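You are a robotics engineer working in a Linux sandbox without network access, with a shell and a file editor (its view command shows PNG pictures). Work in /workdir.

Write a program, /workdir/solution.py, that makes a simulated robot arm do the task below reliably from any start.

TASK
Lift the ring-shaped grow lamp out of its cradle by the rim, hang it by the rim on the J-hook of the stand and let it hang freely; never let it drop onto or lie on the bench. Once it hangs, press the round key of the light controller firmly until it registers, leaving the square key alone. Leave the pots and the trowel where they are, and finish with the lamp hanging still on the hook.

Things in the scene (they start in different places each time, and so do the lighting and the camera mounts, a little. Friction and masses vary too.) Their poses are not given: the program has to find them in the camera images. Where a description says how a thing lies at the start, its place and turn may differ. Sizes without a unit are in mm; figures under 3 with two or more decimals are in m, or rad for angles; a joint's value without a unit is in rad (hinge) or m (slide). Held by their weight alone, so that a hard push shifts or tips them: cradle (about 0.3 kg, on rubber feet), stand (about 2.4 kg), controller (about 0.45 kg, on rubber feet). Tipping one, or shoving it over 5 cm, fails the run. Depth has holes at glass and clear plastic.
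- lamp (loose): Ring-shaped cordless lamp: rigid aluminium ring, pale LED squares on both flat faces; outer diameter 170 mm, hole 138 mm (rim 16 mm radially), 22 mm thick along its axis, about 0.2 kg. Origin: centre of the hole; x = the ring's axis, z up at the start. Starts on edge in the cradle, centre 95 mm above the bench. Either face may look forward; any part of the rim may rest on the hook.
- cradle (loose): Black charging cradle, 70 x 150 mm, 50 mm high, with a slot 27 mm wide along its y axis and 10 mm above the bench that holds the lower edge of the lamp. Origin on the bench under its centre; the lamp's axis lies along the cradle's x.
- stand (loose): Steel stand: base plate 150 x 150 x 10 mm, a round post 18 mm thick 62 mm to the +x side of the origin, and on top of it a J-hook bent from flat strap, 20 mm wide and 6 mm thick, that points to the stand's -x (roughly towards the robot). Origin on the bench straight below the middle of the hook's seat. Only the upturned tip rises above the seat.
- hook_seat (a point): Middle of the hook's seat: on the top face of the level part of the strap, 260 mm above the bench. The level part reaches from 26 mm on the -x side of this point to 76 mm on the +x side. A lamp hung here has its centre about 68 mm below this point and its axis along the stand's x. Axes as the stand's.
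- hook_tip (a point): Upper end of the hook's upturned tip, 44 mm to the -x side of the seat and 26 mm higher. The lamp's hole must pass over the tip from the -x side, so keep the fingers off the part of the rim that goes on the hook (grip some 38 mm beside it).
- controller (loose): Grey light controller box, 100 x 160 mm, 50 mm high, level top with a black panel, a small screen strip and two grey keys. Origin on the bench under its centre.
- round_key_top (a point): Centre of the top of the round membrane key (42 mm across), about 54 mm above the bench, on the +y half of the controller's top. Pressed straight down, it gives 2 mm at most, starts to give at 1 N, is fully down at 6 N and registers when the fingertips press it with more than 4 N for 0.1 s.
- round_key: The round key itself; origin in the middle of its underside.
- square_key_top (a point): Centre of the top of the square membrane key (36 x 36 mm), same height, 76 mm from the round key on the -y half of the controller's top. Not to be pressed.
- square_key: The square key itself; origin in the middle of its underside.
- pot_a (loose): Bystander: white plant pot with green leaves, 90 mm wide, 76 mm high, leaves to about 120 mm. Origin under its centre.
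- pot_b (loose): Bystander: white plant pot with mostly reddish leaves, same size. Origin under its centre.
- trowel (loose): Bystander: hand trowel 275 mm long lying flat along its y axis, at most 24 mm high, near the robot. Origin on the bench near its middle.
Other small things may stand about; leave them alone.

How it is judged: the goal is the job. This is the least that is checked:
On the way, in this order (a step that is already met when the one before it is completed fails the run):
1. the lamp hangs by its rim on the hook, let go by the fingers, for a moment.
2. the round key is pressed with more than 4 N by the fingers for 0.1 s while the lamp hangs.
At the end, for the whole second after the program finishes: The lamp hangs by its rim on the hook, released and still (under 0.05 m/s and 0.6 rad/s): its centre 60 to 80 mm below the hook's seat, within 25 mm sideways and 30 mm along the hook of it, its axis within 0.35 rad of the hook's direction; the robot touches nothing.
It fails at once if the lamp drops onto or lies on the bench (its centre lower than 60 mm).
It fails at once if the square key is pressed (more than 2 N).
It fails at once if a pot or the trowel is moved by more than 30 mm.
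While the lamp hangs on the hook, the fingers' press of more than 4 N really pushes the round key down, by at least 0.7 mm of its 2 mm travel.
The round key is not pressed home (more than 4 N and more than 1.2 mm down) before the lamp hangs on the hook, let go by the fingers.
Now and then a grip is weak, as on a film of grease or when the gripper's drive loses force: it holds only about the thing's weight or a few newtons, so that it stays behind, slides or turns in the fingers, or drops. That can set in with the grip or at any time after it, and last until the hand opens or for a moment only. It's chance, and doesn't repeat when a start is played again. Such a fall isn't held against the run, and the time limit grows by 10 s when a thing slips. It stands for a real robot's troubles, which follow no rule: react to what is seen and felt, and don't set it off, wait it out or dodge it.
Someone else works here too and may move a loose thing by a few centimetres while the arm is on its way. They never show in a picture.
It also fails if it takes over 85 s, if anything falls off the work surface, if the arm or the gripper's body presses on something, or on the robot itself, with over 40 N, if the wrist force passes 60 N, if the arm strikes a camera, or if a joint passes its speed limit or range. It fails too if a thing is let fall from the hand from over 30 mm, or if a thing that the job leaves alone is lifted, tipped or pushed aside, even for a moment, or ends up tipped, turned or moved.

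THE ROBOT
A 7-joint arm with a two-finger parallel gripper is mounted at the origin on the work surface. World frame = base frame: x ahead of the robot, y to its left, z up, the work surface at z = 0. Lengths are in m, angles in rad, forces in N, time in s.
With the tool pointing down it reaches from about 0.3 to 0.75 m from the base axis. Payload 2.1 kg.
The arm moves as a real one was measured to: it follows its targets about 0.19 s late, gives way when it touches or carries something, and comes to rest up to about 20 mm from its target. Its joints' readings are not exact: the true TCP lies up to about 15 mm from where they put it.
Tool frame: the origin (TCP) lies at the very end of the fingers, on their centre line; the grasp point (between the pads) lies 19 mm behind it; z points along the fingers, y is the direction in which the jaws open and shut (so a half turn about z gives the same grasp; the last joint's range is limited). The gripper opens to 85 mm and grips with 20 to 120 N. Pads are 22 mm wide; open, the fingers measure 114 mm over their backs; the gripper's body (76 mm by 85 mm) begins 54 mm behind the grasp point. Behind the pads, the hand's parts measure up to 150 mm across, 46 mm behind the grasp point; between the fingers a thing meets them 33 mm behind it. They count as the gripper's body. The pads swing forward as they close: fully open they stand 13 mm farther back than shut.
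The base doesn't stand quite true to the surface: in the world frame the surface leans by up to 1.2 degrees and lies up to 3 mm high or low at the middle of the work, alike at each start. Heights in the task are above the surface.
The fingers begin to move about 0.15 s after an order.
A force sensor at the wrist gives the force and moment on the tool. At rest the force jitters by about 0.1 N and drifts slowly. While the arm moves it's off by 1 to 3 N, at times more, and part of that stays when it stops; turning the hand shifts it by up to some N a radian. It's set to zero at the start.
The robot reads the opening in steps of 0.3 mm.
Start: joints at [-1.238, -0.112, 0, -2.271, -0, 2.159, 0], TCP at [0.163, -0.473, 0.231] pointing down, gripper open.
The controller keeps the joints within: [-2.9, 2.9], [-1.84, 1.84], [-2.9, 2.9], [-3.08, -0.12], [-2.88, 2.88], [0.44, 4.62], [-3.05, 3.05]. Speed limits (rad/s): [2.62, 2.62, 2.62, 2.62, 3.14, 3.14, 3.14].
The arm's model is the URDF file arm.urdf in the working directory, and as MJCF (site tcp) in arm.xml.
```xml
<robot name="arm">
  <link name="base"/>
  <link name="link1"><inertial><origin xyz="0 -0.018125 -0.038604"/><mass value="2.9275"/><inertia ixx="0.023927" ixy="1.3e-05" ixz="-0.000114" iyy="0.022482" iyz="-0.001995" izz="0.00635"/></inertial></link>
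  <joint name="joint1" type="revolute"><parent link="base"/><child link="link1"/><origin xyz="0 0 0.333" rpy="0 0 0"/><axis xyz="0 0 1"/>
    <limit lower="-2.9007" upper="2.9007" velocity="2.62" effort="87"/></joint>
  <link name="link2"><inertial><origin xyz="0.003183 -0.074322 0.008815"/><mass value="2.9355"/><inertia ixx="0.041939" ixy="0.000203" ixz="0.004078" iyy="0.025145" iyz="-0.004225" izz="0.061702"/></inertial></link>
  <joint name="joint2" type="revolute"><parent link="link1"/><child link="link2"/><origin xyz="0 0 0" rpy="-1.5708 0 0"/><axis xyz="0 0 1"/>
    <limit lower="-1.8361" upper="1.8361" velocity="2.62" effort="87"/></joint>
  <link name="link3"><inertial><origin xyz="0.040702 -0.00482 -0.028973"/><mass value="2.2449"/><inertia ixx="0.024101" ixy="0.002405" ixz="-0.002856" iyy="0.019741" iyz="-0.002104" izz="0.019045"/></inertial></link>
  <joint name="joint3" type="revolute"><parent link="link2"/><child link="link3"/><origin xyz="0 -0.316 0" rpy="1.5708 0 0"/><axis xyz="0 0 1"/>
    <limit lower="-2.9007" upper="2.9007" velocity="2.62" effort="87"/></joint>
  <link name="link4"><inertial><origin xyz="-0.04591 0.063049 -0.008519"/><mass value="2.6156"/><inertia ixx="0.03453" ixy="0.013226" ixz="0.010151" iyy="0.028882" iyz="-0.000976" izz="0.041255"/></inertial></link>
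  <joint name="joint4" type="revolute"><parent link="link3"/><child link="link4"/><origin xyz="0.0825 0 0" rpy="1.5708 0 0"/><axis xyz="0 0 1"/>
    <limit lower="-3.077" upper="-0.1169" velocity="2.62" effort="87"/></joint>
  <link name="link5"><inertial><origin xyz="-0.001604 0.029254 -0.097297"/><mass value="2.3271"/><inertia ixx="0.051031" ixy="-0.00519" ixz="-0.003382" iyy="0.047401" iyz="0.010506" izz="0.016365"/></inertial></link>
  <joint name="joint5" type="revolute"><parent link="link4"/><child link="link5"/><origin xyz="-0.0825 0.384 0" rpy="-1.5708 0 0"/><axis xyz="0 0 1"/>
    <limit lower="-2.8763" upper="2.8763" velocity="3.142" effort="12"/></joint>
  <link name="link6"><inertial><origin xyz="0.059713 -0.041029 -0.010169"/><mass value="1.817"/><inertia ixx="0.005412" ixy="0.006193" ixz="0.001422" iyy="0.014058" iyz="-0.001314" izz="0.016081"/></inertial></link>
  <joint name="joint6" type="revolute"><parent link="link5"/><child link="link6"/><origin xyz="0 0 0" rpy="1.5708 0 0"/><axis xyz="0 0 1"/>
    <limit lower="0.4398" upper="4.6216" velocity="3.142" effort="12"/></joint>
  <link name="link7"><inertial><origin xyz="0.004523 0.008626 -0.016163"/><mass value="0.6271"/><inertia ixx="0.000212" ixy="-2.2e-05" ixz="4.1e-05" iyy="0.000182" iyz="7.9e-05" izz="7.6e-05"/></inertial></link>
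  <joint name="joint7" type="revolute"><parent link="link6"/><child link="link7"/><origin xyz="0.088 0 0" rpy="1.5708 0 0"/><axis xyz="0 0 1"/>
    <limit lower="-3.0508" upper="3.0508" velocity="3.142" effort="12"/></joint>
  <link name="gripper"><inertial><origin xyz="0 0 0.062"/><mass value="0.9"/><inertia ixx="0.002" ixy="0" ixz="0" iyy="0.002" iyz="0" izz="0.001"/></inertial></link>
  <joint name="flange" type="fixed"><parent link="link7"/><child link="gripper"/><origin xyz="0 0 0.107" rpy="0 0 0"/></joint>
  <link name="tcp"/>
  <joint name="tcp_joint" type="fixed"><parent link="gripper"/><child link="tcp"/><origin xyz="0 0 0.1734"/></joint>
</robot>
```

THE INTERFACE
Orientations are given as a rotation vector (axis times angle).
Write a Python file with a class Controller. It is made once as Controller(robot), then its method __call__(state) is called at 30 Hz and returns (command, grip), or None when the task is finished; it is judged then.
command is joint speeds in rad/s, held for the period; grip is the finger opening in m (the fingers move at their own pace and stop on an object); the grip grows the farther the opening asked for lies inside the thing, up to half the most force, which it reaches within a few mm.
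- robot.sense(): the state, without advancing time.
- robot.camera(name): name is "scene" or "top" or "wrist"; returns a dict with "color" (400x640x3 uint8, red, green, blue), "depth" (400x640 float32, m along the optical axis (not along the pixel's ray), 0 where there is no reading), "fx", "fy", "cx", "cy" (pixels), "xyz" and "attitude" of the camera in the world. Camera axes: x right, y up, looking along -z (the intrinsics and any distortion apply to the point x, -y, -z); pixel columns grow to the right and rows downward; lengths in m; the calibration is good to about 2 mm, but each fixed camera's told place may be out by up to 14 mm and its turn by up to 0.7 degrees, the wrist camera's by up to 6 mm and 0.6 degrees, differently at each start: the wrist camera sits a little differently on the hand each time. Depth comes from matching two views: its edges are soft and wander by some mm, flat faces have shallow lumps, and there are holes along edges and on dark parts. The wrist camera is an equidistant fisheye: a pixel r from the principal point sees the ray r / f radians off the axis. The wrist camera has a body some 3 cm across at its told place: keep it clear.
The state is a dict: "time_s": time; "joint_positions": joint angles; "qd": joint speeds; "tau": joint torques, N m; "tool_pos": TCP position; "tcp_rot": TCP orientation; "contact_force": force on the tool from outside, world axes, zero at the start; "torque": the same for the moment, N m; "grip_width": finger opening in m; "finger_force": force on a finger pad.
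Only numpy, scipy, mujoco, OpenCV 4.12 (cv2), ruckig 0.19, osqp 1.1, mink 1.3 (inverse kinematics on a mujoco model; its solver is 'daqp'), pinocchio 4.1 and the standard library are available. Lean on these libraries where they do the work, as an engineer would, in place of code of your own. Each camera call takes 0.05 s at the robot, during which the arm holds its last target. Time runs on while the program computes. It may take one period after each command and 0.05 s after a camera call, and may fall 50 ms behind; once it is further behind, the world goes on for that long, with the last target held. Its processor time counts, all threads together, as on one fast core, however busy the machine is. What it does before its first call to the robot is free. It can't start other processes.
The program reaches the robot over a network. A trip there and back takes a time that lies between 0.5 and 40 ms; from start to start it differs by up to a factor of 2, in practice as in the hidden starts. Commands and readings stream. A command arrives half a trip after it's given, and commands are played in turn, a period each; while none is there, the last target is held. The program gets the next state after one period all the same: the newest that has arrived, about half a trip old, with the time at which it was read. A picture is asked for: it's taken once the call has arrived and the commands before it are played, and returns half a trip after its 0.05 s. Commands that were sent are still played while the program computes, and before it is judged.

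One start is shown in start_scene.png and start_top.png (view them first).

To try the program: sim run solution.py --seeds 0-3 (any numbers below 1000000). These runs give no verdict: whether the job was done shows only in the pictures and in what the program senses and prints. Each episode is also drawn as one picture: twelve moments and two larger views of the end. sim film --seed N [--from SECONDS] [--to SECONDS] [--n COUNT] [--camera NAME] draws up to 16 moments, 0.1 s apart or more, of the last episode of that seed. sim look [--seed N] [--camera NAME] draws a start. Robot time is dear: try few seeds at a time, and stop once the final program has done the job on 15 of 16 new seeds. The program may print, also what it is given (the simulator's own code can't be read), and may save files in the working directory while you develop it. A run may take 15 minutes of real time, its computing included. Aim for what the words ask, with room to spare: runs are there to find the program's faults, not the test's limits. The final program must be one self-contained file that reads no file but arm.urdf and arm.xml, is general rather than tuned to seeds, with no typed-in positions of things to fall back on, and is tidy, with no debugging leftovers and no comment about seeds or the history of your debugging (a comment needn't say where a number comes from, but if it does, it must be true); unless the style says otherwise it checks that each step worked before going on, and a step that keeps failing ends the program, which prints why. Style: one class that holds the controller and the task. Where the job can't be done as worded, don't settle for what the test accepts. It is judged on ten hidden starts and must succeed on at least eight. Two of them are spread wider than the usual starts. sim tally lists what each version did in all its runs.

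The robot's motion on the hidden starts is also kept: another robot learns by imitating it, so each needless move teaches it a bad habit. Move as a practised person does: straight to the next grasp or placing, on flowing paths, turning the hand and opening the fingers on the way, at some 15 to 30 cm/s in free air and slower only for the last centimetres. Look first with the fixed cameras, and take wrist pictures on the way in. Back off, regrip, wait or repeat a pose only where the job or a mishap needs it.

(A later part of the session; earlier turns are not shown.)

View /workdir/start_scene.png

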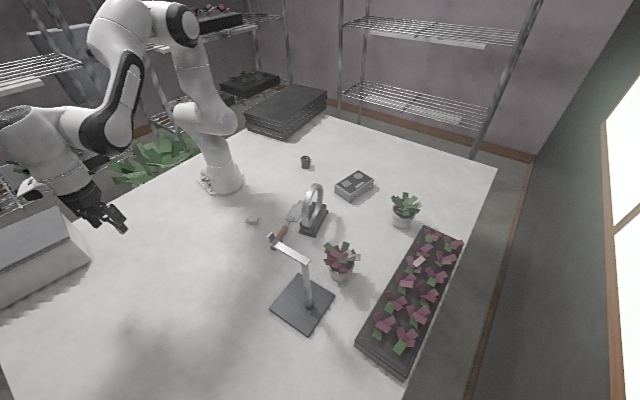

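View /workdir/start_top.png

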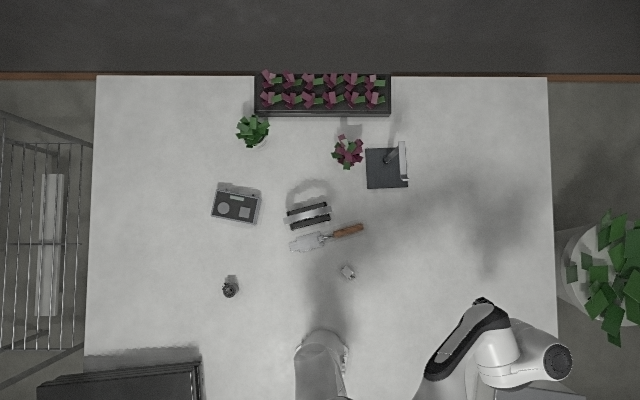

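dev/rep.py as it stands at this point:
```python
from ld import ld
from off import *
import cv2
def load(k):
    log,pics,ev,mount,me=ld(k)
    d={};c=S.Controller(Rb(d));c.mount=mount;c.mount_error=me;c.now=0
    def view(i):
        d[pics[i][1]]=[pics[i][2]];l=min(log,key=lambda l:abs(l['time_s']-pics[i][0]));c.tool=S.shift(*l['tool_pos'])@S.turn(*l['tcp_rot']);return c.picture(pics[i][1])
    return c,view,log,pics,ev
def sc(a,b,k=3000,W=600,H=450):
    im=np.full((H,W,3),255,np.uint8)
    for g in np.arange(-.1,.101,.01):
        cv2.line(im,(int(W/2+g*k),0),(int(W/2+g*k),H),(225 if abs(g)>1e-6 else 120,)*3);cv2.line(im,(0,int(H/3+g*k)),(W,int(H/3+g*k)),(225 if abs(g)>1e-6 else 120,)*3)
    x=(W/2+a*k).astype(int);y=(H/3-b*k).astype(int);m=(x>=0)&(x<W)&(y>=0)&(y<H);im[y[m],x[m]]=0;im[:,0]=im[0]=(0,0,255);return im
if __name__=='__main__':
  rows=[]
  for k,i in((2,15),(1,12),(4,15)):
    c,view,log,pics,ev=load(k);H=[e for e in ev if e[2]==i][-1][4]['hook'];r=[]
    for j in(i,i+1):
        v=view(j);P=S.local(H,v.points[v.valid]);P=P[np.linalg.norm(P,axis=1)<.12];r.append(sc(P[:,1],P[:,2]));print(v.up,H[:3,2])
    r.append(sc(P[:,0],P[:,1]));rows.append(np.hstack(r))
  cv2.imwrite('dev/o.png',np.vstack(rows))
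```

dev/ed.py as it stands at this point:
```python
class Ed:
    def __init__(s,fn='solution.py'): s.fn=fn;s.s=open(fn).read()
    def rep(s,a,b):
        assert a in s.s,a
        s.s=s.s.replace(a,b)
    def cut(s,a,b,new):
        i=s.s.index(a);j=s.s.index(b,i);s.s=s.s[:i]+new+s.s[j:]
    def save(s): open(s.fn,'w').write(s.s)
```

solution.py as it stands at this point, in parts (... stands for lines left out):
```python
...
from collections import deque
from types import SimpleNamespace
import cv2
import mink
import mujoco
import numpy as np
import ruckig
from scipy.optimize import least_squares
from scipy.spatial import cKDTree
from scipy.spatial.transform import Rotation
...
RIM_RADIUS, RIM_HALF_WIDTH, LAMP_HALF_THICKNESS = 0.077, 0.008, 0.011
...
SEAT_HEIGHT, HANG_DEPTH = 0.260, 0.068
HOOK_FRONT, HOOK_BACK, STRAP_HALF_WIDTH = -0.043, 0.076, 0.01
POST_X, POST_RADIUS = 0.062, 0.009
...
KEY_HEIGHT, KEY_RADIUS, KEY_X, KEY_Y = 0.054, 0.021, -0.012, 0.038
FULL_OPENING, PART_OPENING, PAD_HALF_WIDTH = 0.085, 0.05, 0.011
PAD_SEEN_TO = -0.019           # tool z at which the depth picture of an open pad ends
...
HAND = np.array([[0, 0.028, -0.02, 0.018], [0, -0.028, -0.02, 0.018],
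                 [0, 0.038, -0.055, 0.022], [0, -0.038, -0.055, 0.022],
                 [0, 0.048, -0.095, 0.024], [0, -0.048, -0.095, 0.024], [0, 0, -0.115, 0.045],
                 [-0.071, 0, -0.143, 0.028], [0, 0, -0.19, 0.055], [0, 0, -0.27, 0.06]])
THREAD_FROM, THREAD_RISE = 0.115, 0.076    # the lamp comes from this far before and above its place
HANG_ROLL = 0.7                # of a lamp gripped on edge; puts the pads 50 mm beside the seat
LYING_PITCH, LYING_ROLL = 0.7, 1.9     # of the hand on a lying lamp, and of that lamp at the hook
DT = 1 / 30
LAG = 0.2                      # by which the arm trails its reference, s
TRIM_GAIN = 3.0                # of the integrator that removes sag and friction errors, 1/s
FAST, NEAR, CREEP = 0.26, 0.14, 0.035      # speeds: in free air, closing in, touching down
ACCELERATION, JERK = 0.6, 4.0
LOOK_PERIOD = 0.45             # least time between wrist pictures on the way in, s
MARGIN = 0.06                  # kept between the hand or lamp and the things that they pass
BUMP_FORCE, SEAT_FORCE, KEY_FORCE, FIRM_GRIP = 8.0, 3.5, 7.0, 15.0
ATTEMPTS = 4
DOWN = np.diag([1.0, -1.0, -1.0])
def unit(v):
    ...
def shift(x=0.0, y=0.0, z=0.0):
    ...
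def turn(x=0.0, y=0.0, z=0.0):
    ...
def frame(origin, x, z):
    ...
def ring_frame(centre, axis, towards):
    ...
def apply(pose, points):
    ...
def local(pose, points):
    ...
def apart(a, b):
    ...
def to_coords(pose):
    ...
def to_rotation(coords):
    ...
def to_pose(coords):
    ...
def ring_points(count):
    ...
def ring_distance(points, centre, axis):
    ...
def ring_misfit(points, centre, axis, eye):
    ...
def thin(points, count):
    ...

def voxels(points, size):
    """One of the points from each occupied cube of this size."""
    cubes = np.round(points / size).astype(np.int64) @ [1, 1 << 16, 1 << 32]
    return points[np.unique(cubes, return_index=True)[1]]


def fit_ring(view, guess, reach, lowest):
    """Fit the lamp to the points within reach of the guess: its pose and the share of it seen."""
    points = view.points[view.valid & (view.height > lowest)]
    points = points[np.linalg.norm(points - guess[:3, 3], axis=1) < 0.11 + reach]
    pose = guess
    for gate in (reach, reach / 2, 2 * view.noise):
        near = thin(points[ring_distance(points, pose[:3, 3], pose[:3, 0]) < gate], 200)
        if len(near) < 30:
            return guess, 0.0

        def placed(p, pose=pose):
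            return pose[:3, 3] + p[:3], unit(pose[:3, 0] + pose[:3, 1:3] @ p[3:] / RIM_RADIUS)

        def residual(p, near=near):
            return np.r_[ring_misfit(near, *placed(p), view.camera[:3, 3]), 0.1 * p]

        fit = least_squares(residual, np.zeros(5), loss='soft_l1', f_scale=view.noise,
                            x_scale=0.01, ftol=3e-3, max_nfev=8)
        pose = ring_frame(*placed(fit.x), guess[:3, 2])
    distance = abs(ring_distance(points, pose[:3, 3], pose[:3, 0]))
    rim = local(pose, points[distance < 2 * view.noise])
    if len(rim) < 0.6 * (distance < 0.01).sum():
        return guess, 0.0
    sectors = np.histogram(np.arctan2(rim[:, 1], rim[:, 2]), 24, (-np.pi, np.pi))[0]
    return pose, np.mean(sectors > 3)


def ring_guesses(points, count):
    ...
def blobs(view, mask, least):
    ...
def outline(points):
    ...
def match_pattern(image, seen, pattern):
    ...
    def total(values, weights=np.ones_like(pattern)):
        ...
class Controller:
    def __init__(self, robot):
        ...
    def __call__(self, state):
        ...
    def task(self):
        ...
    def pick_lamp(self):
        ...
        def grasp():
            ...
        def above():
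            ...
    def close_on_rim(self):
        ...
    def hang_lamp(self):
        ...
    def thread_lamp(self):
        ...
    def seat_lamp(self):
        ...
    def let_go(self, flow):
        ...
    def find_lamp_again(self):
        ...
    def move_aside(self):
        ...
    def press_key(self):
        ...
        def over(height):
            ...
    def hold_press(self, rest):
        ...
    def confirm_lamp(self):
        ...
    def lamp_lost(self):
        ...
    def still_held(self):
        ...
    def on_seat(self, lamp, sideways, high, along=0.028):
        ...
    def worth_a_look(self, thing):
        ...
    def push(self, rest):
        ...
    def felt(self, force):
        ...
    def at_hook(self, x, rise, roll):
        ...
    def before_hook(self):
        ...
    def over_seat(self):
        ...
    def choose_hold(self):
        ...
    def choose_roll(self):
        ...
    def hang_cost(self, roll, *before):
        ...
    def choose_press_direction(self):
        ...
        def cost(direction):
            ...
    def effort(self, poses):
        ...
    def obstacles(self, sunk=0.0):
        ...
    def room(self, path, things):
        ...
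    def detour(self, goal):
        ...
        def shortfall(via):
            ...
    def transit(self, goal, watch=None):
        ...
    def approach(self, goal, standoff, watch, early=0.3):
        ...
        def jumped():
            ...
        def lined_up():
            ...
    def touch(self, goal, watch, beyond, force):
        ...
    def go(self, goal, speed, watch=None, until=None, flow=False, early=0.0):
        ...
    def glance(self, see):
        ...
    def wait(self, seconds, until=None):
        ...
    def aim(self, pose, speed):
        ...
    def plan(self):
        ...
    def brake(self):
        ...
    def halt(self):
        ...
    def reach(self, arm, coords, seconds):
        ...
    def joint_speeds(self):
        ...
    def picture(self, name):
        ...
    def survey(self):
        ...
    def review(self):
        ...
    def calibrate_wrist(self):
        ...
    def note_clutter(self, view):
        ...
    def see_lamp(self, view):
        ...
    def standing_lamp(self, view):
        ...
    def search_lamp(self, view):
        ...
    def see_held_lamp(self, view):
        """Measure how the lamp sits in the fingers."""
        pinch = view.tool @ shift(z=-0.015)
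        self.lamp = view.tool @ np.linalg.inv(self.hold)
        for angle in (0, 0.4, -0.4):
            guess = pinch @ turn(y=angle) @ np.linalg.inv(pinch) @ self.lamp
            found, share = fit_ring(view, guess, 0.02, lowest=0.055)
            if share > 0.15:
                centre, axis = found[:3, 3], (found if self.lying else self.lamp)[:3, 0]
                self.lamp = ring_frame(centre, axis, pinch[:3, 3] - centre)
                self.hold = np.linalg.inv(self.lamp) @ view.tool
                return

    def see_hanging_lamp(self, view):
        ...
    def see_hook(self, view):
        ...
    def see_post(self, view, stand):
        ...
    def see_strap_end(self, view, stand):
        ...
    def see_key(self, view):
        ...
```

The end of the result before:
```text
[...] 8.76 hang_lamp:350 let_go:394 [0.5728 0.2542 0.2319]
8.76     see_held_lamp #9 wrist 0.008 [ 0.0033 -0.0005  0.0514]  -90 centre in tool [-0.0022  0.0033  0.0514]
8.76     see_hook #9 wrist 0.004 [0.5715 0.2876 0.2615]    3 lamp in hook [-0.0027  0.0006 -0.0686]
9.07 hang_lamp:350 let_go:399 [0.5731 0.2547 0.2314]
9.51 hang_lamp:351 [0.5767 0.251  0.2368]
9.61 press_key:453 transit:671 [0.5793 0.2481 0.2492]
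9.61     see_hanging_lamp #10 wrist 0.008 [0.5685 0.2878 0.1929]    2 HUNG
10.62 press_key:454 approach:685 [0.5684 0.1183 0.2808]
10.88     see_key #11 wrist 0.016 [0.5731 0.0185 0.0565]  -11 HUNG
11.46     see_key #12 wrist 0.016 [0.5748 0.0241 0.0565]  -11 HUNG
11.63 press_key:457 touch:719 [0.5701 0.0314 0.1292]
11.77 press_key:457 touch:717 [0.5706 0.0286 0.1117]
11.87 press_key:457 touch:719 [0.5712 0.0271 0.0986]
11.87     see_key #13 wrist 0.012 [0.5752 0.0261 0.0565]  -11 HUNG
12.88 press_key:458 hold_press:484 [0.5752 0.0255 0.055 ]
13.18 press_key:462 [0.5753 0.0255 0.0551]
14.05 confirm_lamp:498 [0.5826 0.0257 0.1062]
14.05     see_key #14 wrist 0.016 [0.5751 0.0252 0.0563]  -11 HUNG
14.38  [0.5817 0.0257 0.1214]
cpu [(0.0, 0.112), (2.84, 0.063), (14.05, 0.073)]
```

```bash
cd /workdir && cat > dev/d9.py <<'E'
from rep import *
import copy,sys
np.set_printoptions(suppress=True,precision=1,linewidth=200)
rng=np.random.default_rng(0)
for k in (1,2,3,4,6,7,8,9,10,13,14,16,17,18,19):
    c,view,log,pics,ev=load(k)
    i=max(i for i,e in enumerate(ev) if e[1]=='see_held_lamp' and i<[j for j,e in enumerate(ev) if e[1]=='see_hanging_lamp'][0])
    p,e=ev[i-1][4],ev[i+1][4];v0=view(ev[i][2]);c.lying=abs(p['hold'][0,2])>.5
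    A=[];B=[]
    for n in range(80):
        v=copy.copy(v0);v.valid=v0.valid&(rng.random(v0.valid.shape)>.03)
        c.hold=S.shift(*rng.normal(0,.001,3))@S.turn(*rng.normal(0,.01,3))@p['hold'];c.hook=p['hook']@S.shift(*rng.normal(0,.002,3))
        c.see_held_lamp(v);c.see_hook(v)
        A.append(S.local(e['hook'],c.lamp[:3,3]));B.append(S.local(e['hook'],c.hook[:3,3]))
    A=np.array(A)*1e3;B=np.array(B)*1e3
    print(k,'lamp',A.min(0),A.max(0),'hook',B.min(0),B.max(0))
c,view,log,pics,ev=load(19);rows=[]
H=[e for e in ev if e[2]==9][-1][4]
for j in (7,8,9):
    v=view(j);P=S.local(H['hook'],v.points[v.valid&(v.height>.1)]);P=P[np.linalg.norm(P[:,:2],axis=1)<.16]
    rows.append(np.vstack([cv2.resize(v.shot['color'][100:300,200:500,::-1],(500,333)),sc(P[:,0],P[:,1],2200,500,330),sc(P[:,0],P[:,2],2200,500,450)]))
cv2.imwrite('dev/o.png',np.hstack(rows))
E
OMP_NUM_THREADS=1 python dev/d9.py
```

View /workdir/dev/o.png

```text
Traceback (most recent call last):
  File "/workdir/dev/d9.py", line 7, in <module>
    i=max(i for i,e in enumerate(ev) if e[1]=='see_held_lamp' and i<[j for j,e in enumerate(ev) if e[1]=='see_hanging_lamp'][0])
ValueError: max() iterable argument is empty
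```

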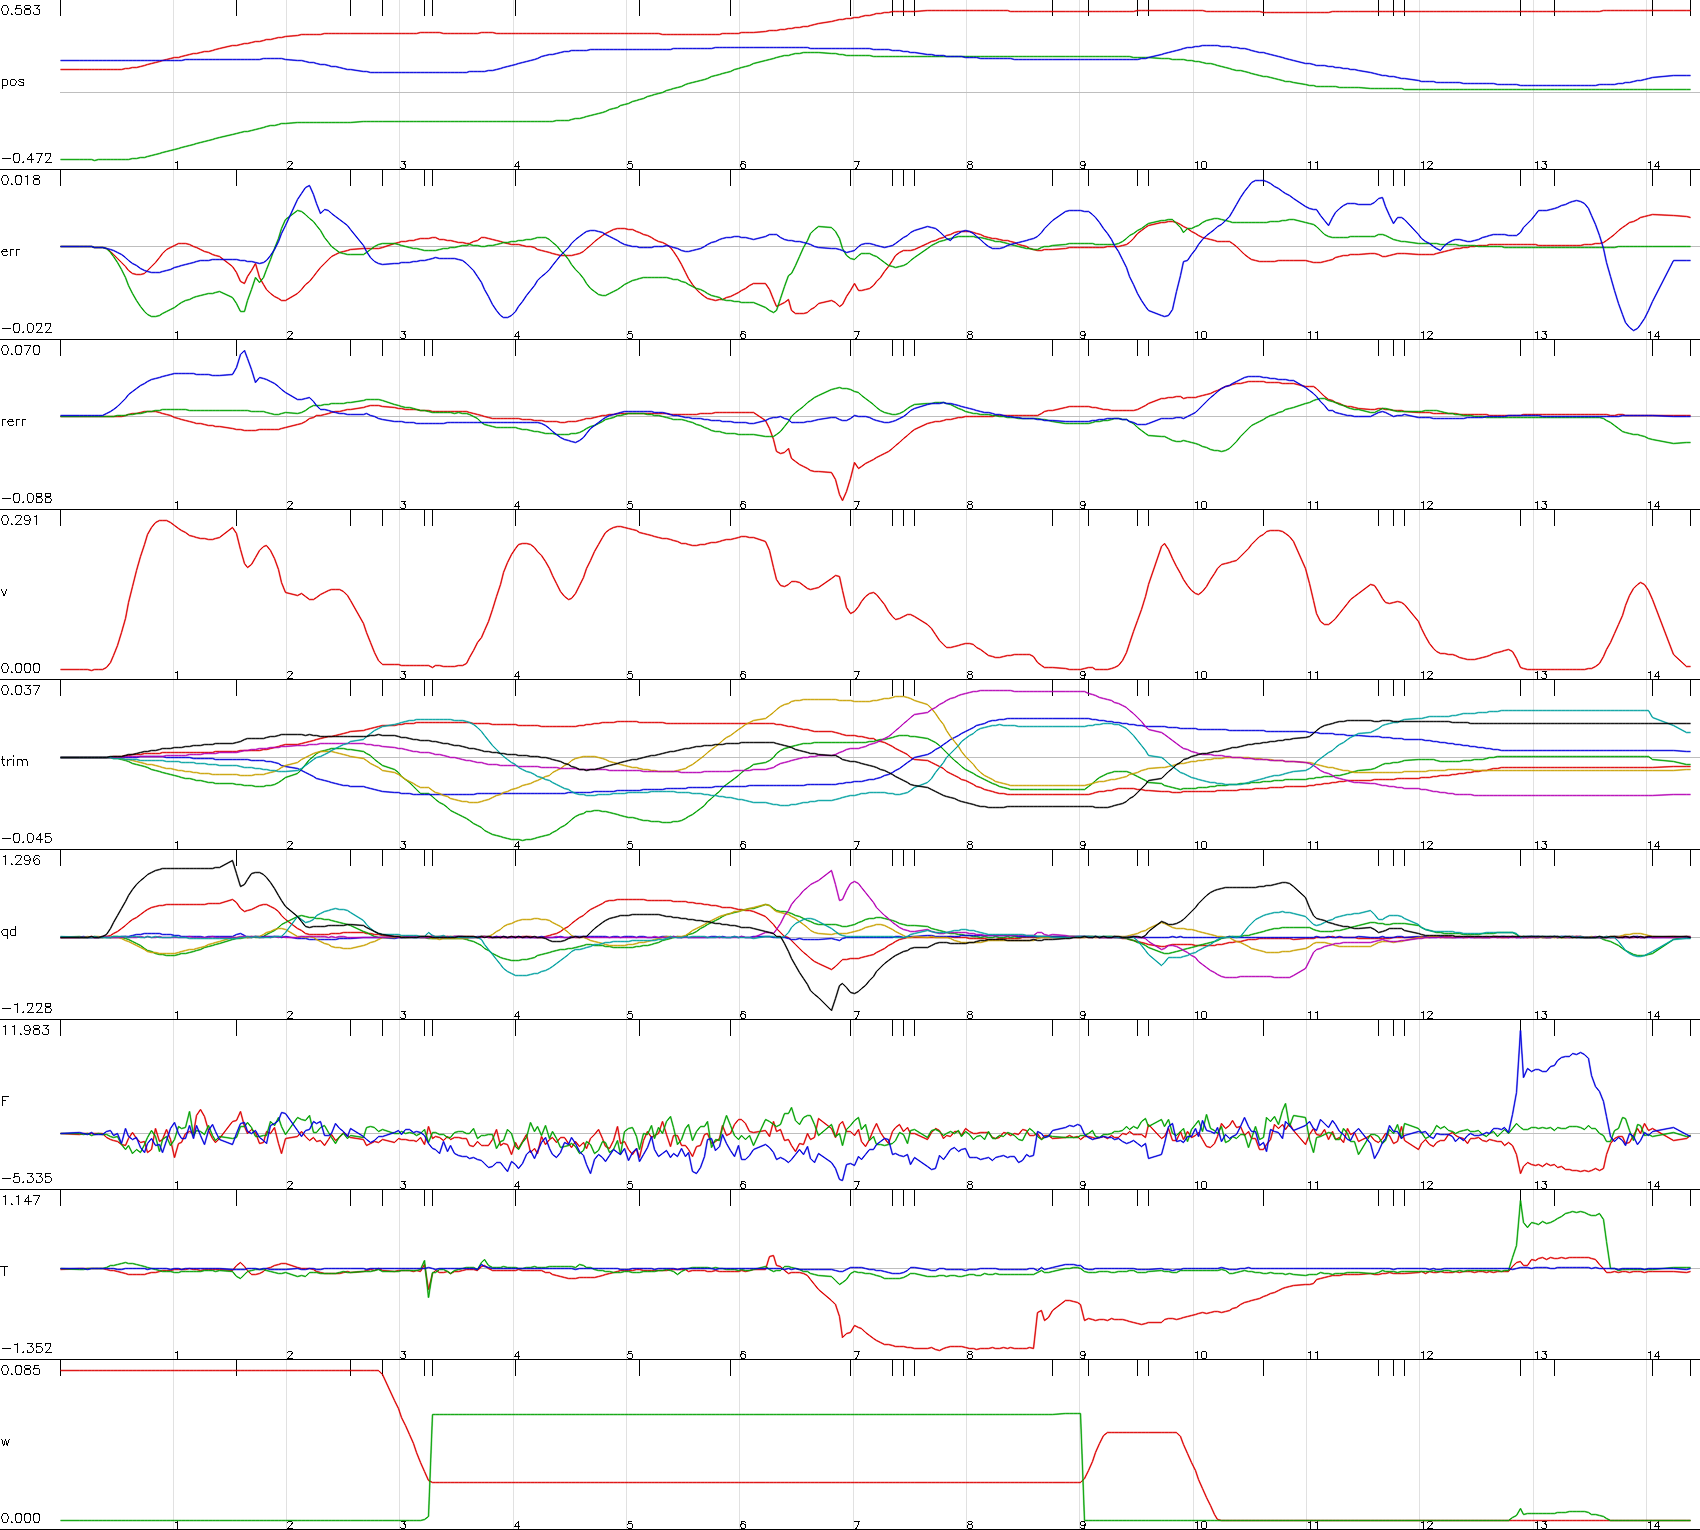

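```bash
cd /workdir && python - <<'E'
s=open('dev/d9.py').read()
s=s.replace("""    i=max(i for i,e in enumerate(ev) if e[1]=='see_held_lamp' and i<[j for j,e in enumerate(ev) if e[1]=='see_hanging_lamp'][0])
    p,e=ev[i-1][4],ev[i+1][4];v0=view(ev[i][2]);""","""    h=[j for j,e in enumerate(ev) if e[1]=='see_hanging_lamp'][0];hs=[x for x in ev[:h] if x[1]=='see_hook']
    p,e=hs[-2][4],hs[-1][4];v0=view(hs[-1][2]);""")
open('dev/d9.py','w').write(s)
E
OMP_NUM_THREADS=1 python dev/d9.py
```

View /workdir/dev/o.png

```text
1 lamp [  3.2  -9.5 -67.2] [ 22.1  -9.  -64.9] hook [-0.3 -0.3 -1. ] [1.5 0.1 0. ]
2 lamp [ -6.9  -7.6 -67.8] [  8.1  -5.9 -66.6] hook [-0.  -0.1 -0. ] [0.  0.1 0. ]
3 lamp [-12.6  -9.3 -67.8] [  0.3  -8.1 -66.8] hook [-0.1 -0.1 -0. ] [0.1 0.1 0. ]
4 lamp [ -2.5   1.7 -72.3] [  0.3   1.9 -71.9] hook [-4.9  3.4 -3.3] [-4.7  3.5 -3.3]
6 lamp [  0.2  -3.1 -68.7] [  3.8  -2.5 -68.5] hook [-0.2 -0.  -0. ] [0.  0.1 0. ]
7 lamp [ -4.4  -2.5 -68.8] [  5.9  -1.8 -68. ] hook [-0.3 -0.  -0. ] [0.1 0.1 0. ]
8 lamp [ -1.1   0.5 -68.9] [ 24.    1.8 -64.6] hook [-0.1 -0.1 -0. ] [1.7 0.8 0.3]
9 lamp [  0.1   0.3 -68. ] [  2.7   0.5 -67. ] hook [-0.1 -0.1 -0. ] [0.1 0.1 0. ]
10 lamp [  2.2   0.7 -68.4] [  2.8   1.4 -67.9] hook [-0.1 -0.4 -0. ] [0.  0.2 0. ]
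13 lamp [ -1.   10.7 -67.2] [  4.   11.3 -67. ] hook [-0.  -0.1  0. ] [0.2 0.  0.1]
14 lamp [  2.   -5.7 -68.1] [ 25.   -4.3 -64.2] hook [-0.3 -0.1  0. ] [1.4 0.5 0.4]
16 lamp [ -2.9  -0.8 -68.7] [ 21.4   0.2 -64.7] hook [-0.1 -0.1 -0.4] [1.4 0.4 0.1]
17 lamp [ -1.1   1.9 -68.8] [ 21.8   2.3 -64.9] hook [-0.2 -0.1 -0.2] [1.6 0.1 0.1]
18 lamp [ -2.3  -2.1 -68.9] [ 62.1  -0.3 -42.7] hook [-0.1 -0.3  0. ] [1.3 0.1 0.4]
19 lamp [ -3.6  -1.3 -68.7] [ 22.2   1.1 -64.3] hook [-0.6 -0.1 -0. ] [0.9 1.  0.1]
```

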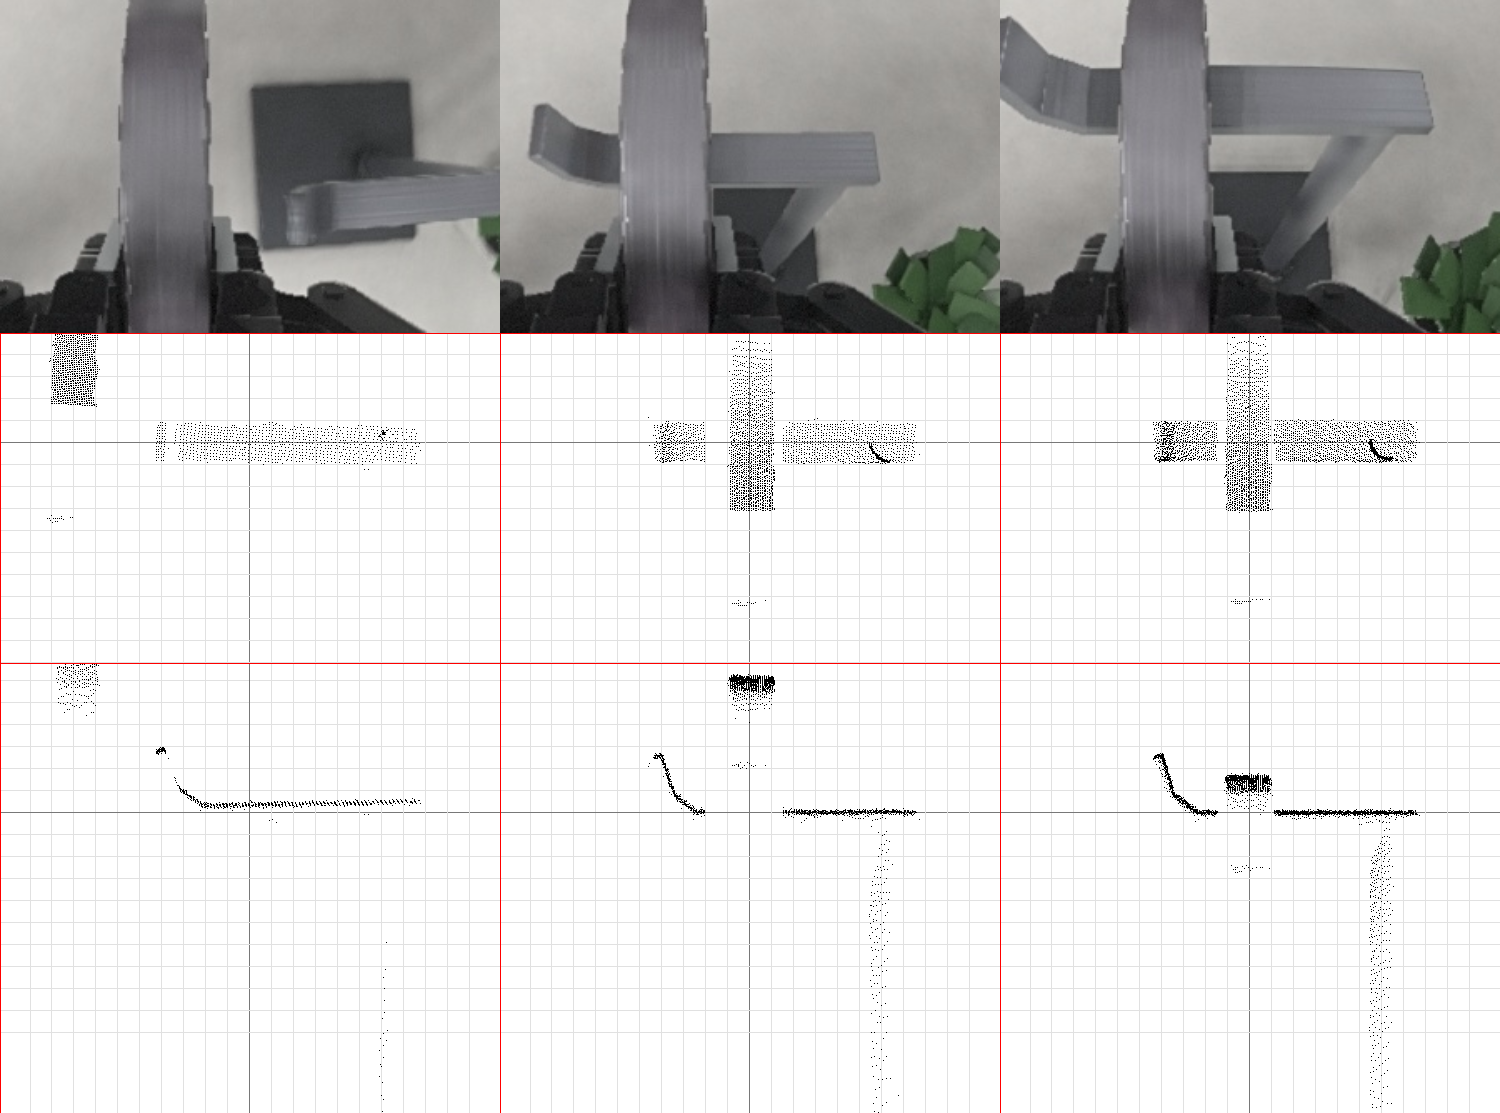

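```bash
cd /workdir && cat > dev/d10.py <<'E'
from rep import *
import copy,sys
np.set_printoptions(suppress=True,precision=1,linewidth=200)
rng=np.random.default_rng(0)
def jit(v0):
    v=copy.copy(v0);v.valid=v0.valid&(rng.random(v0.valid.shape)>.03);return v
def pj(): return S.shift(*rng.normal(0,.001,3))@S.turn(*rng.normal(0,.012,3))
for k in (1,2,3,4,6,7,8,9,10,13,14,16,17,18,19):
    c,view,log,pics,ev=load(k)
    for e0,e in zip(ev,ev[1:]):
        if e[2]>=len(pics): continue
        if e[1]=='see_hanging_lamp':
            v0=view(e[2]);p=e0[4];c.hook=p['hook'];A=[];ok=0;f=S.fit_ring
            def spy(*a,**kw):
                r=f(*a,**kw);A.append(np.r_[S.local(c.hook,r[0][:3,3])*1e3,r[1]*100]);return r
            S.fit_ring=spy
            for n in range(60):
                c.lamp=p['lamp']@pj();c.see_hanging_lamp(jit(v0));ok+=c.hung
            S.fit_ring=f;A=np.array(A);print(k,'hang',ok,A.min(0),A.max(0))
        if e[1]=='see_lamp' and pics[e[2]][1]=='wrist' and 'stand' in sys.argv and k!=10:
            v0=view(e[2]);A=[];c.lying=False
            for n in range(30):
                l=c.standing_lamp(jit(v0))
                if l is not None: A.append(np.r_[S.local(e[4]['lamp'],(l@S.shift(z=.07))[:3,3])*1e3,np.degrees(np.arccos(min(1,abs(l[:3,0]@e[4]['lamp'][:3,0]))))])
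            A=np.array(A);print(k,e[2],'standing',len(A),len(A) and (np.ptp(A[:,:3],axis=0),A[:,3].max().round(1)))
E
OMP_NUM_THREADS=1 python dev/d10.py stand
```

```text
1 2 standing 0 0
1 3 standing 0 0
1 4 standing 30 (array([0.3, 0.2, 0.2]), np.float64(0.3))
1 5 standing 30 (array([0.9, 0.3, 0.2]), np.float64(1.5))
1 hang 60 [  6.2   3.6 -67.5  20.8] [  8.    4.2 -67.3  25. ]
2 2 standing 0 0
2 3 standing 0 0
2 4 standing 30 (array([0.7, 0.3, 0.3]), np.float64(4.3))
2 5 standing 30 (array([0.6, 0.2, 0.2]), np.float64(1.6))
2 6 standing 30 (array([1. , 0.3, 0.1]), np.float64(1.6))
2 7 standing 30 (array([0.9, 0.2, 0.1]), np.float64(1.8))
2 hang 60 [  3.5  -0.3 -67.9  25. ] [  8.6   0.4 -67.7  29.2]
3 2 standing 0 0
3 3 standing 0 0
3 4 standing 25 (array([0.3, 0.2, 0.2]), np.float64(0.4))
3 5 standing 30 (array([1.6, 0.3, 0.2]), np.float64(1.5))
3 6 standing 30 (array([0.9, 0.3, 0.2]), np.float64(2.1))
3 7 standing 30 (array([1.1, 0.4, 0.2]), np.float64(1.6))
3 hang 60 [ -2.8   3.7 -67.8  25. ] [  0.2   4.1 -67.6  29.2]
4 2 standing 0 0
4 3 standing 0 0
4 4 standing 30 (array([1.3, 0.3, 0.2]), np.float64(2.7))
4 5 standing 30 (array([0.9, 0.2, 0.2]), np.float64(2.2))
4 hang 60 [ -3.3   5.3 -72.8  29.2] [ -0.5   5.4 -72.5  33.3]
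6 2 standing 30 (array([0.3, 0.4, 0.4]), np.float64(0.3))
6 3 standing 30 (array([0.5, 0.2, 0.2]), np.float64(1.6))
6 4 standing 30 (array([1.1, 0.2, 0.2]), np.float64(1.6))
6 5 standing 0 0
6 6 standing 30 (array([1.1, 0.3, 0.2]), np.float64(2.9))
6 hang 60 [  1.7  -2.6 -68.5  25. ] [  4.4  -2.3 -68.3  29.2]
7 2 standing 30 (array([0.5, 0.4, 0.3]), np.float64(5.1))
7 3 standing 30 (array([0.7, 0.3, 0.2]), np.float64(2.4))
7 4 standing 0 0
7 5 standing 30 (array([0.9, 0.4, 0.2]), np.float64(2.0))
7 hang 60 [  4.4  -2.  -68.5  20.8] [  7.4  -1.5 -68.3  25. ]
8 2 standing 30 (array([0.4, 0.4, 0.5]), np.float64(0.3))
8 3 standing 30 (array([0.3, 0.3, 0.2]), np.float64(0.3))
8 4 standing 30 (array([1.2, 0.3, 0.1]), np.float64(1.8))
8 hang 60 [ -1.6   1.5 -68.7  25. ] [ 11.3   1.8 -67.9  29.2]
9 2 standing 30 (array([0.4, 0.3, 0.3]), np.float64(0.4))
9 3 standing 0 0
9 4 standing 30 (array([0.6, 0.3, 0.3]), np.float64(0.3))
9 5 standing 30 (array([1.5, 0.3, 0.2]), np.float64(1.6))
9 6 standing 30 (array([1.6, 0.3, 0.1]), np.float64(2.0))
9 10 standing 30 (array([0.6, 0.2, 0.2]), np.float64(1.6))
9 11 standing 30 (array([1.1, 0.3, 0.1]), np.float64(2.0))
9 12 standing 30 (array([1.6, 0.3, 0.2]), np.float64(2.0))
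9 hang 60 [ -0.6   1.1 -67.8  29.2] [  2.8   1.3 -67.2  29.2]
10 hang 60 [  5.1   0.8 -68.4  66.7] [  5.5   1.3 -67.9  70.8]
13 2 standing 30 (array([0.3, 0.4, 0.3]), np.float64(0.4))
13 3 standing 30 (array([0.3, 0.5, 0.2]), np.float64(0.4))
13 4 standing 30 (array([0.8, 0.3, 0.2]), np.float64(0.9))
13 hang 60 [ -0.9  -1.9 -68.7  25. ] [  3.1  -1.5 -68.5  29.2]
14 2 standing 30 (array([0.3, 0.6, 0.4]), np.float64(0.3))
14 3 standing 30 (array([0.3, 0.3, 0.2]), np.float64(0.4))
14 4 standing 30 (array([0.7, 0.3, 0.1]), np.float64(1.0))
14 hang 60 [  1.8  -1.9 -68.1  29.2] [  5.7  -1.6 -68.   33.3]
16 2 standing 30 (array([0.6, 0.3, 0.5]), np.float64(0.9))
16 3 standing 30 (array([0.4, 0.3, 0.3]), np.float64(1.6))
16 4 standing 30 (array([0.8, 0.3, 0.2]), np.float64(1.7))
16 5 standing 0 0
16 hang 60 [ -3.2   1.3 -68.7  29.2] [  6.8   1.6 -68.3  33.3]
17 2 standing 30 (array([0.4, 0.5, 0.3]), np.float64(0.6))
17 3 standing 30 (array([0.7, 0.5, 0.4]), np.float64(0.8))
17 4 standing 30 (array([1. , 0.3, 0.1]), np.float64(2.1))
17 hang 60 [ -0.9   1.5 -68.6  29.2] [  2.8   1.8 -68.4  33.3]
18 2 standing 30 (array([0.7, 0.4, 0.3]), np.float64(1.2))
18 3 standing 30 (array([1.2, 0.3, 0.2]), np.float64(1.1))
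18 hang 60 [  6.1  -2.4 -68.5  29.2] [  9.1  -2.  -68.3  33.3]
19 2 standing 30 (array([0.7, 0.3, 0.3]), np.float64(1.3))
19 3 standing 30 (array([0.8, 0.3, 0.1]), np.float64(1.6))
19 4 standing 0 0
19 hang 60 [ -2.8   1.6 -68.8  29.2] [  6.3   2.1 -68.2  33.3]
```

```bash
cd /workdir/dev && cp ../solution.py sol_v18.py && python - <<'E'
from ed import Ed
e=Ed('../solution.py')
e.rep("def fit_ring(view, guess, reach, lowest):","def fit_ring(view, guess, reach, lowest, may_tilt=True):")
e.rep('''            return pose[:3, 3] + p[:3], unit(pose[:3, 0] + pose[:3, 1:3] @ p[3:] / RIM_RADIUS)
''','''            tilt = may_tilt * pose[:3, 1:3] @ p[3:] / RIM_RADIUS
            return pose[:3, 3] + p[:3], unit(pose[:3, 0] + tilt)
''')
e.rep('''        """Measure how the lamp sits in the fingers."""''','''        """Measure how the lamp sits in the fingers; pads on its flat faces fix its axis."""''')
e.rep('''            found, share = fit_ring(view, guess, 0.02, lowest=0.055)
            if share > 0.15:
                centre, axis = found[:3, 3], (found if self.lying else self.lamp)[:3, 0]
''','''            found, share = fit_ring(view, guess, 0.02, lowest=0.055, may_tilt=self.lying)
            if share > 0.15:
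                centre, axis = found[:3, 3], found[:3, 0]
''')
e.save()
E
cd ..; awk 'length>100' solution.py; OMP_NUM_THREADS=1 python dev/d9.py
cat > dev/d11.py <<'E'
from rep import *
import copy
np.set_printoptions(suppress=True,precision=1,linewidth=200)
rng=np.random.default_rng(0)
for k in (6,7,8,9,10,13,14,15,16,17,18,19):
    c,view,log,pics,ev=load(k)
    for e0,e in zip(ev,ev[1:]):
        if e[1]!='see_held_lamp' or e[2]>=len(pics): continue
        v0=view(e[2]);c.lying=abs(e[4]['hold'][0,2])>.5;A=[];n0=0
        for n in range(20):
            v=copy.copy(v0);v.valid=v0.valid&(rng.random(v0.valid.shape)>.03)
            c.hold=h=S.shift(*rng.normal(0,.001,3))@e0[4]['hold'];c.see_held_lamp(v);n0+=c.hold is not h
            A.append(np.linalg.inv(c.hold)[:3,3]*1e3)
        A=np.array(A);print(k,e[2],n0,'old',np.linalg.inv(e[4]['hold'])[:3,3]*1e3,'new',A.mean(0),'spread',np.ptp(A,axis=0))
E
OMP_NUM_THREADS=1 python dev/d11.py
```

```text
1 lamp [  1.   -9.5 -67.2] [  4.7  -9.  -67. ] hook [-0.3 -0.1 -0. ] [0.1 0.1 0. ]
2 lamp [  2.4  -7.8 -67.8] [  8.5  -6.9 -67.6] hook [-0.  -0.1 -0. ] [0.  0.1 0. ]
3 lamp [ -6.2  -9.4 -67.7] [ -0.2  -8.7 -67.5] hook [-0.1 -0.  -0. ] [0.1 0.1 0. ]
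4 lamp [ -3.2   1.7 -72.3] [  0.7   1.9 -71.9] hook [-4.9  3.4 -3.3] [-4.7  3.5 -3.3]
6 lamp [ -1.4  -3.2 -68.7] [  4.1  -2.5 -68.4] hook [-0.2 -0.1 -0. ] [0.  0.1 0. ]
7 lamp [  1.7  -2.4 -68.8] [  7.7  -1.8 -68.6] hook [-0.3 -0.1 -0. ] [0.1 0.1 0. ]
8 lamp [ -1.5   1.4 -69. ] [  5.2   1.8 -68.7] hook [-0.1 -0.1 -0. ] [0.3 0.1 0. ]
9 lamp [ -0.3   0.3 -67.8] [  3.2   0.5 -67. ] hook [-0.1 -0.1 -0. ] [0.1 0.1 0. ]
10 lamp [  2.2   0.7 -68.4] [  2.8   1.4 -67.9] hook [-0.1 -0.4 -0. ] [0.  0.2 0. ]
13 lamp [ -1.2  10.7 -67.2] [  3.7  11.2 -67. ] hook [-0.  -0.1  0. ] [0.2 0.  0.1]
14 lamp [  0.7  -5.1 -68.1] [  7.3  -4.3 -67.9] hook [-0.3 -0.1  0. ] [0.1 0.  0.1]
16 lamp [ -3.9  -0.2 -68.7] [  2.2   0.3 -68.5] hook [-0.1 -0.1  0. ] [0.1 0.  0.1]
17 lamp [ -2.5   1.9 -68.8] [  3.8   2.4 -68.6] hook [-0.2 -0.1  0. ] [-0.   0.   0.1]
18 lamp [  3.3  -1.8 -68.9] [  9.5  -1.2 -68.7] hook [-0.1 -0.   0. ] [0.1 0.1 0.1]
19 lamp [ -3.6   0.4 -68.7] [  3.4   1.1 -68.5] hook [-0.6 -0.1  0. ] [0.1 0.1 0.1]
6 8 20 old [ 0.6 -0.  49.2] new [ 0.6 -0.2 49. ] spread [0.4 0.9 0.4]
6 11 20 old [ 0.6 -3.3 49.2] new [ 0.6 -2.1 49.1] spread [0.3 4.4 0.2]
7 7 20 old [ 1.9 -1.1 51.4] new [ 1.8  0.4 51.3] spread [0.3 0.5 0.4]
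7 8 20 old [ 2.1 -0.1 51.3] new [ 1.9  0.4 51.2] spread [0.3 0.9 0.4]
7 11 20 old [ 1.8 -3.1 51.4] new [ 1.9 -1.5 51.2] spread [0.4 2.5 0.3]
8 6 20 old [-2.8  2.4 49.5] new [-2.8  0.6 49.3] spread [0.3 0.8 0.3]
8 7 20 old [-2.9  2.8 49.6] new [-2.9  0.7 49.4] spread [0.3 1.3 0.2]
8 9 20 old [-3.   5.8 49.3] new [-3.1  2.  49.4] spread [0.3 4.9 0.3]
9 14 20 old [ 4.3 -0.7 50.7] new [ 4.3 -0.5 50.6] spread [0.3 0.8 0.3]
9 17 20 old [ 4.4 -0.2 50.6] new [ 4.5 -0.5 50.5] spread [0.4 0.6 0.4]
10 15 20 old [ 4.2 76.5 -9. ] new [ 4.2 76.4 -9. ] spread [0.3 0.8 0.4]
10 16 20 old [ 4.5 76.3 -9.4] new [ 4.4 76.4 -9.5] spread [0.4 0.4 0.5]
10 16 20 old [ 4.5 76.3 -9.4] new [ 4.4 76.4 -9.4] spread [0.5 0.5 0.4]
13 6 20 old [-3.4  2.  50. ] new [-3.3  0.6 50. ] spread [0.2 0.9 0.2]
13 7 20 old [-3.4  1.9 50.2] new [-3.2  0.7 50. ] spread [0.3 0.7 0.2]
13 10 20 old [-19.4   1.5  47.3] new [-19.3   2.   47.2] spread [0.4 1.6 0.2]
14 6 20 old [-3.4  2.  50. ] new [-3.3  0.7 50. ] spread [0.3 1.1 0.2]
14 7 20 old [-3.4  1.9 50.2] new [-3.2  0.5 50. ] spread [0.3 0.8 0.3]
14 10 20 old [ 8.9  1.6 50.4] new [ 9.   2.6 50.1] spread [0.2 2.1 0.3]
15 5 20 old [ 0.8 -1.5 49.7] new [ 0.7 -0.8 49.7] spread [0.3 0.9 0.3]
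15 6 20 old [ 0.6 -2.  49.9] new [ 0.6 -0.9 49.9] spread [0.3 0.9 0.2]
16 7 20 old [-1.9  2.7 50.3] new [-2.   0.4 50.2] spread [0.3 0.7 0.3]
16 10 20 old [-2.2  2.7 50.3] new [-2.2  2.3 50.2] spread [0.2 4.1 0.2]
17 6 20 old [-5.4 -0.9 49.7] new [-5.5  0.2 49.8] spread [0.4 0.6 0.4]
17 7 20 old [-5.3 -0.  49.7] new [-5.3  0.3 49.7] spread [0.2 1.4 0.3]
17 9 20 old [-5.6 -0.  50. ] new [-5.3  0.5 49.7] spread [0.2 3.3 0.2]
17 11 20 old [-5.6 -0.1 49.7] new [-5.6 -0.3 49.7] spread [0.3 4.9 0.3]
18 5 20 old [-1.3 -2.  50.6] new [-1.4 -0.6 50.7] spread [0.3 0.7 0.2]
18 6 20 old [-1.7 -0.8 51.1] new [-1.5 -0.8 50.9] spread [0.3 0.6 0.2]
18 9 20 old [-1.2 -1.2 50.8] new [-1.1 -0.8 50.8] spread [0.5 1.  0.4]
18 11 20 old [-1.2 -1.2 50.9] new [-1.2 -0.7 50.8] spread [0.3 0.8 0.3]
18 13 20 old [-1.5 -2.6 50.7] new [-1.8 -2.7 50.9] spread [0.5 4.9 0.3]
19 6 20 old [-2.1  1.7 51.4] new [-2.2  0.7 51.5] spread [0.5 0.7 0.4]
19 9 20 old [-2.2  3.3 51.4] new [-2.3  0.6 51.5] spread [0.4 4.7 0.4]
```

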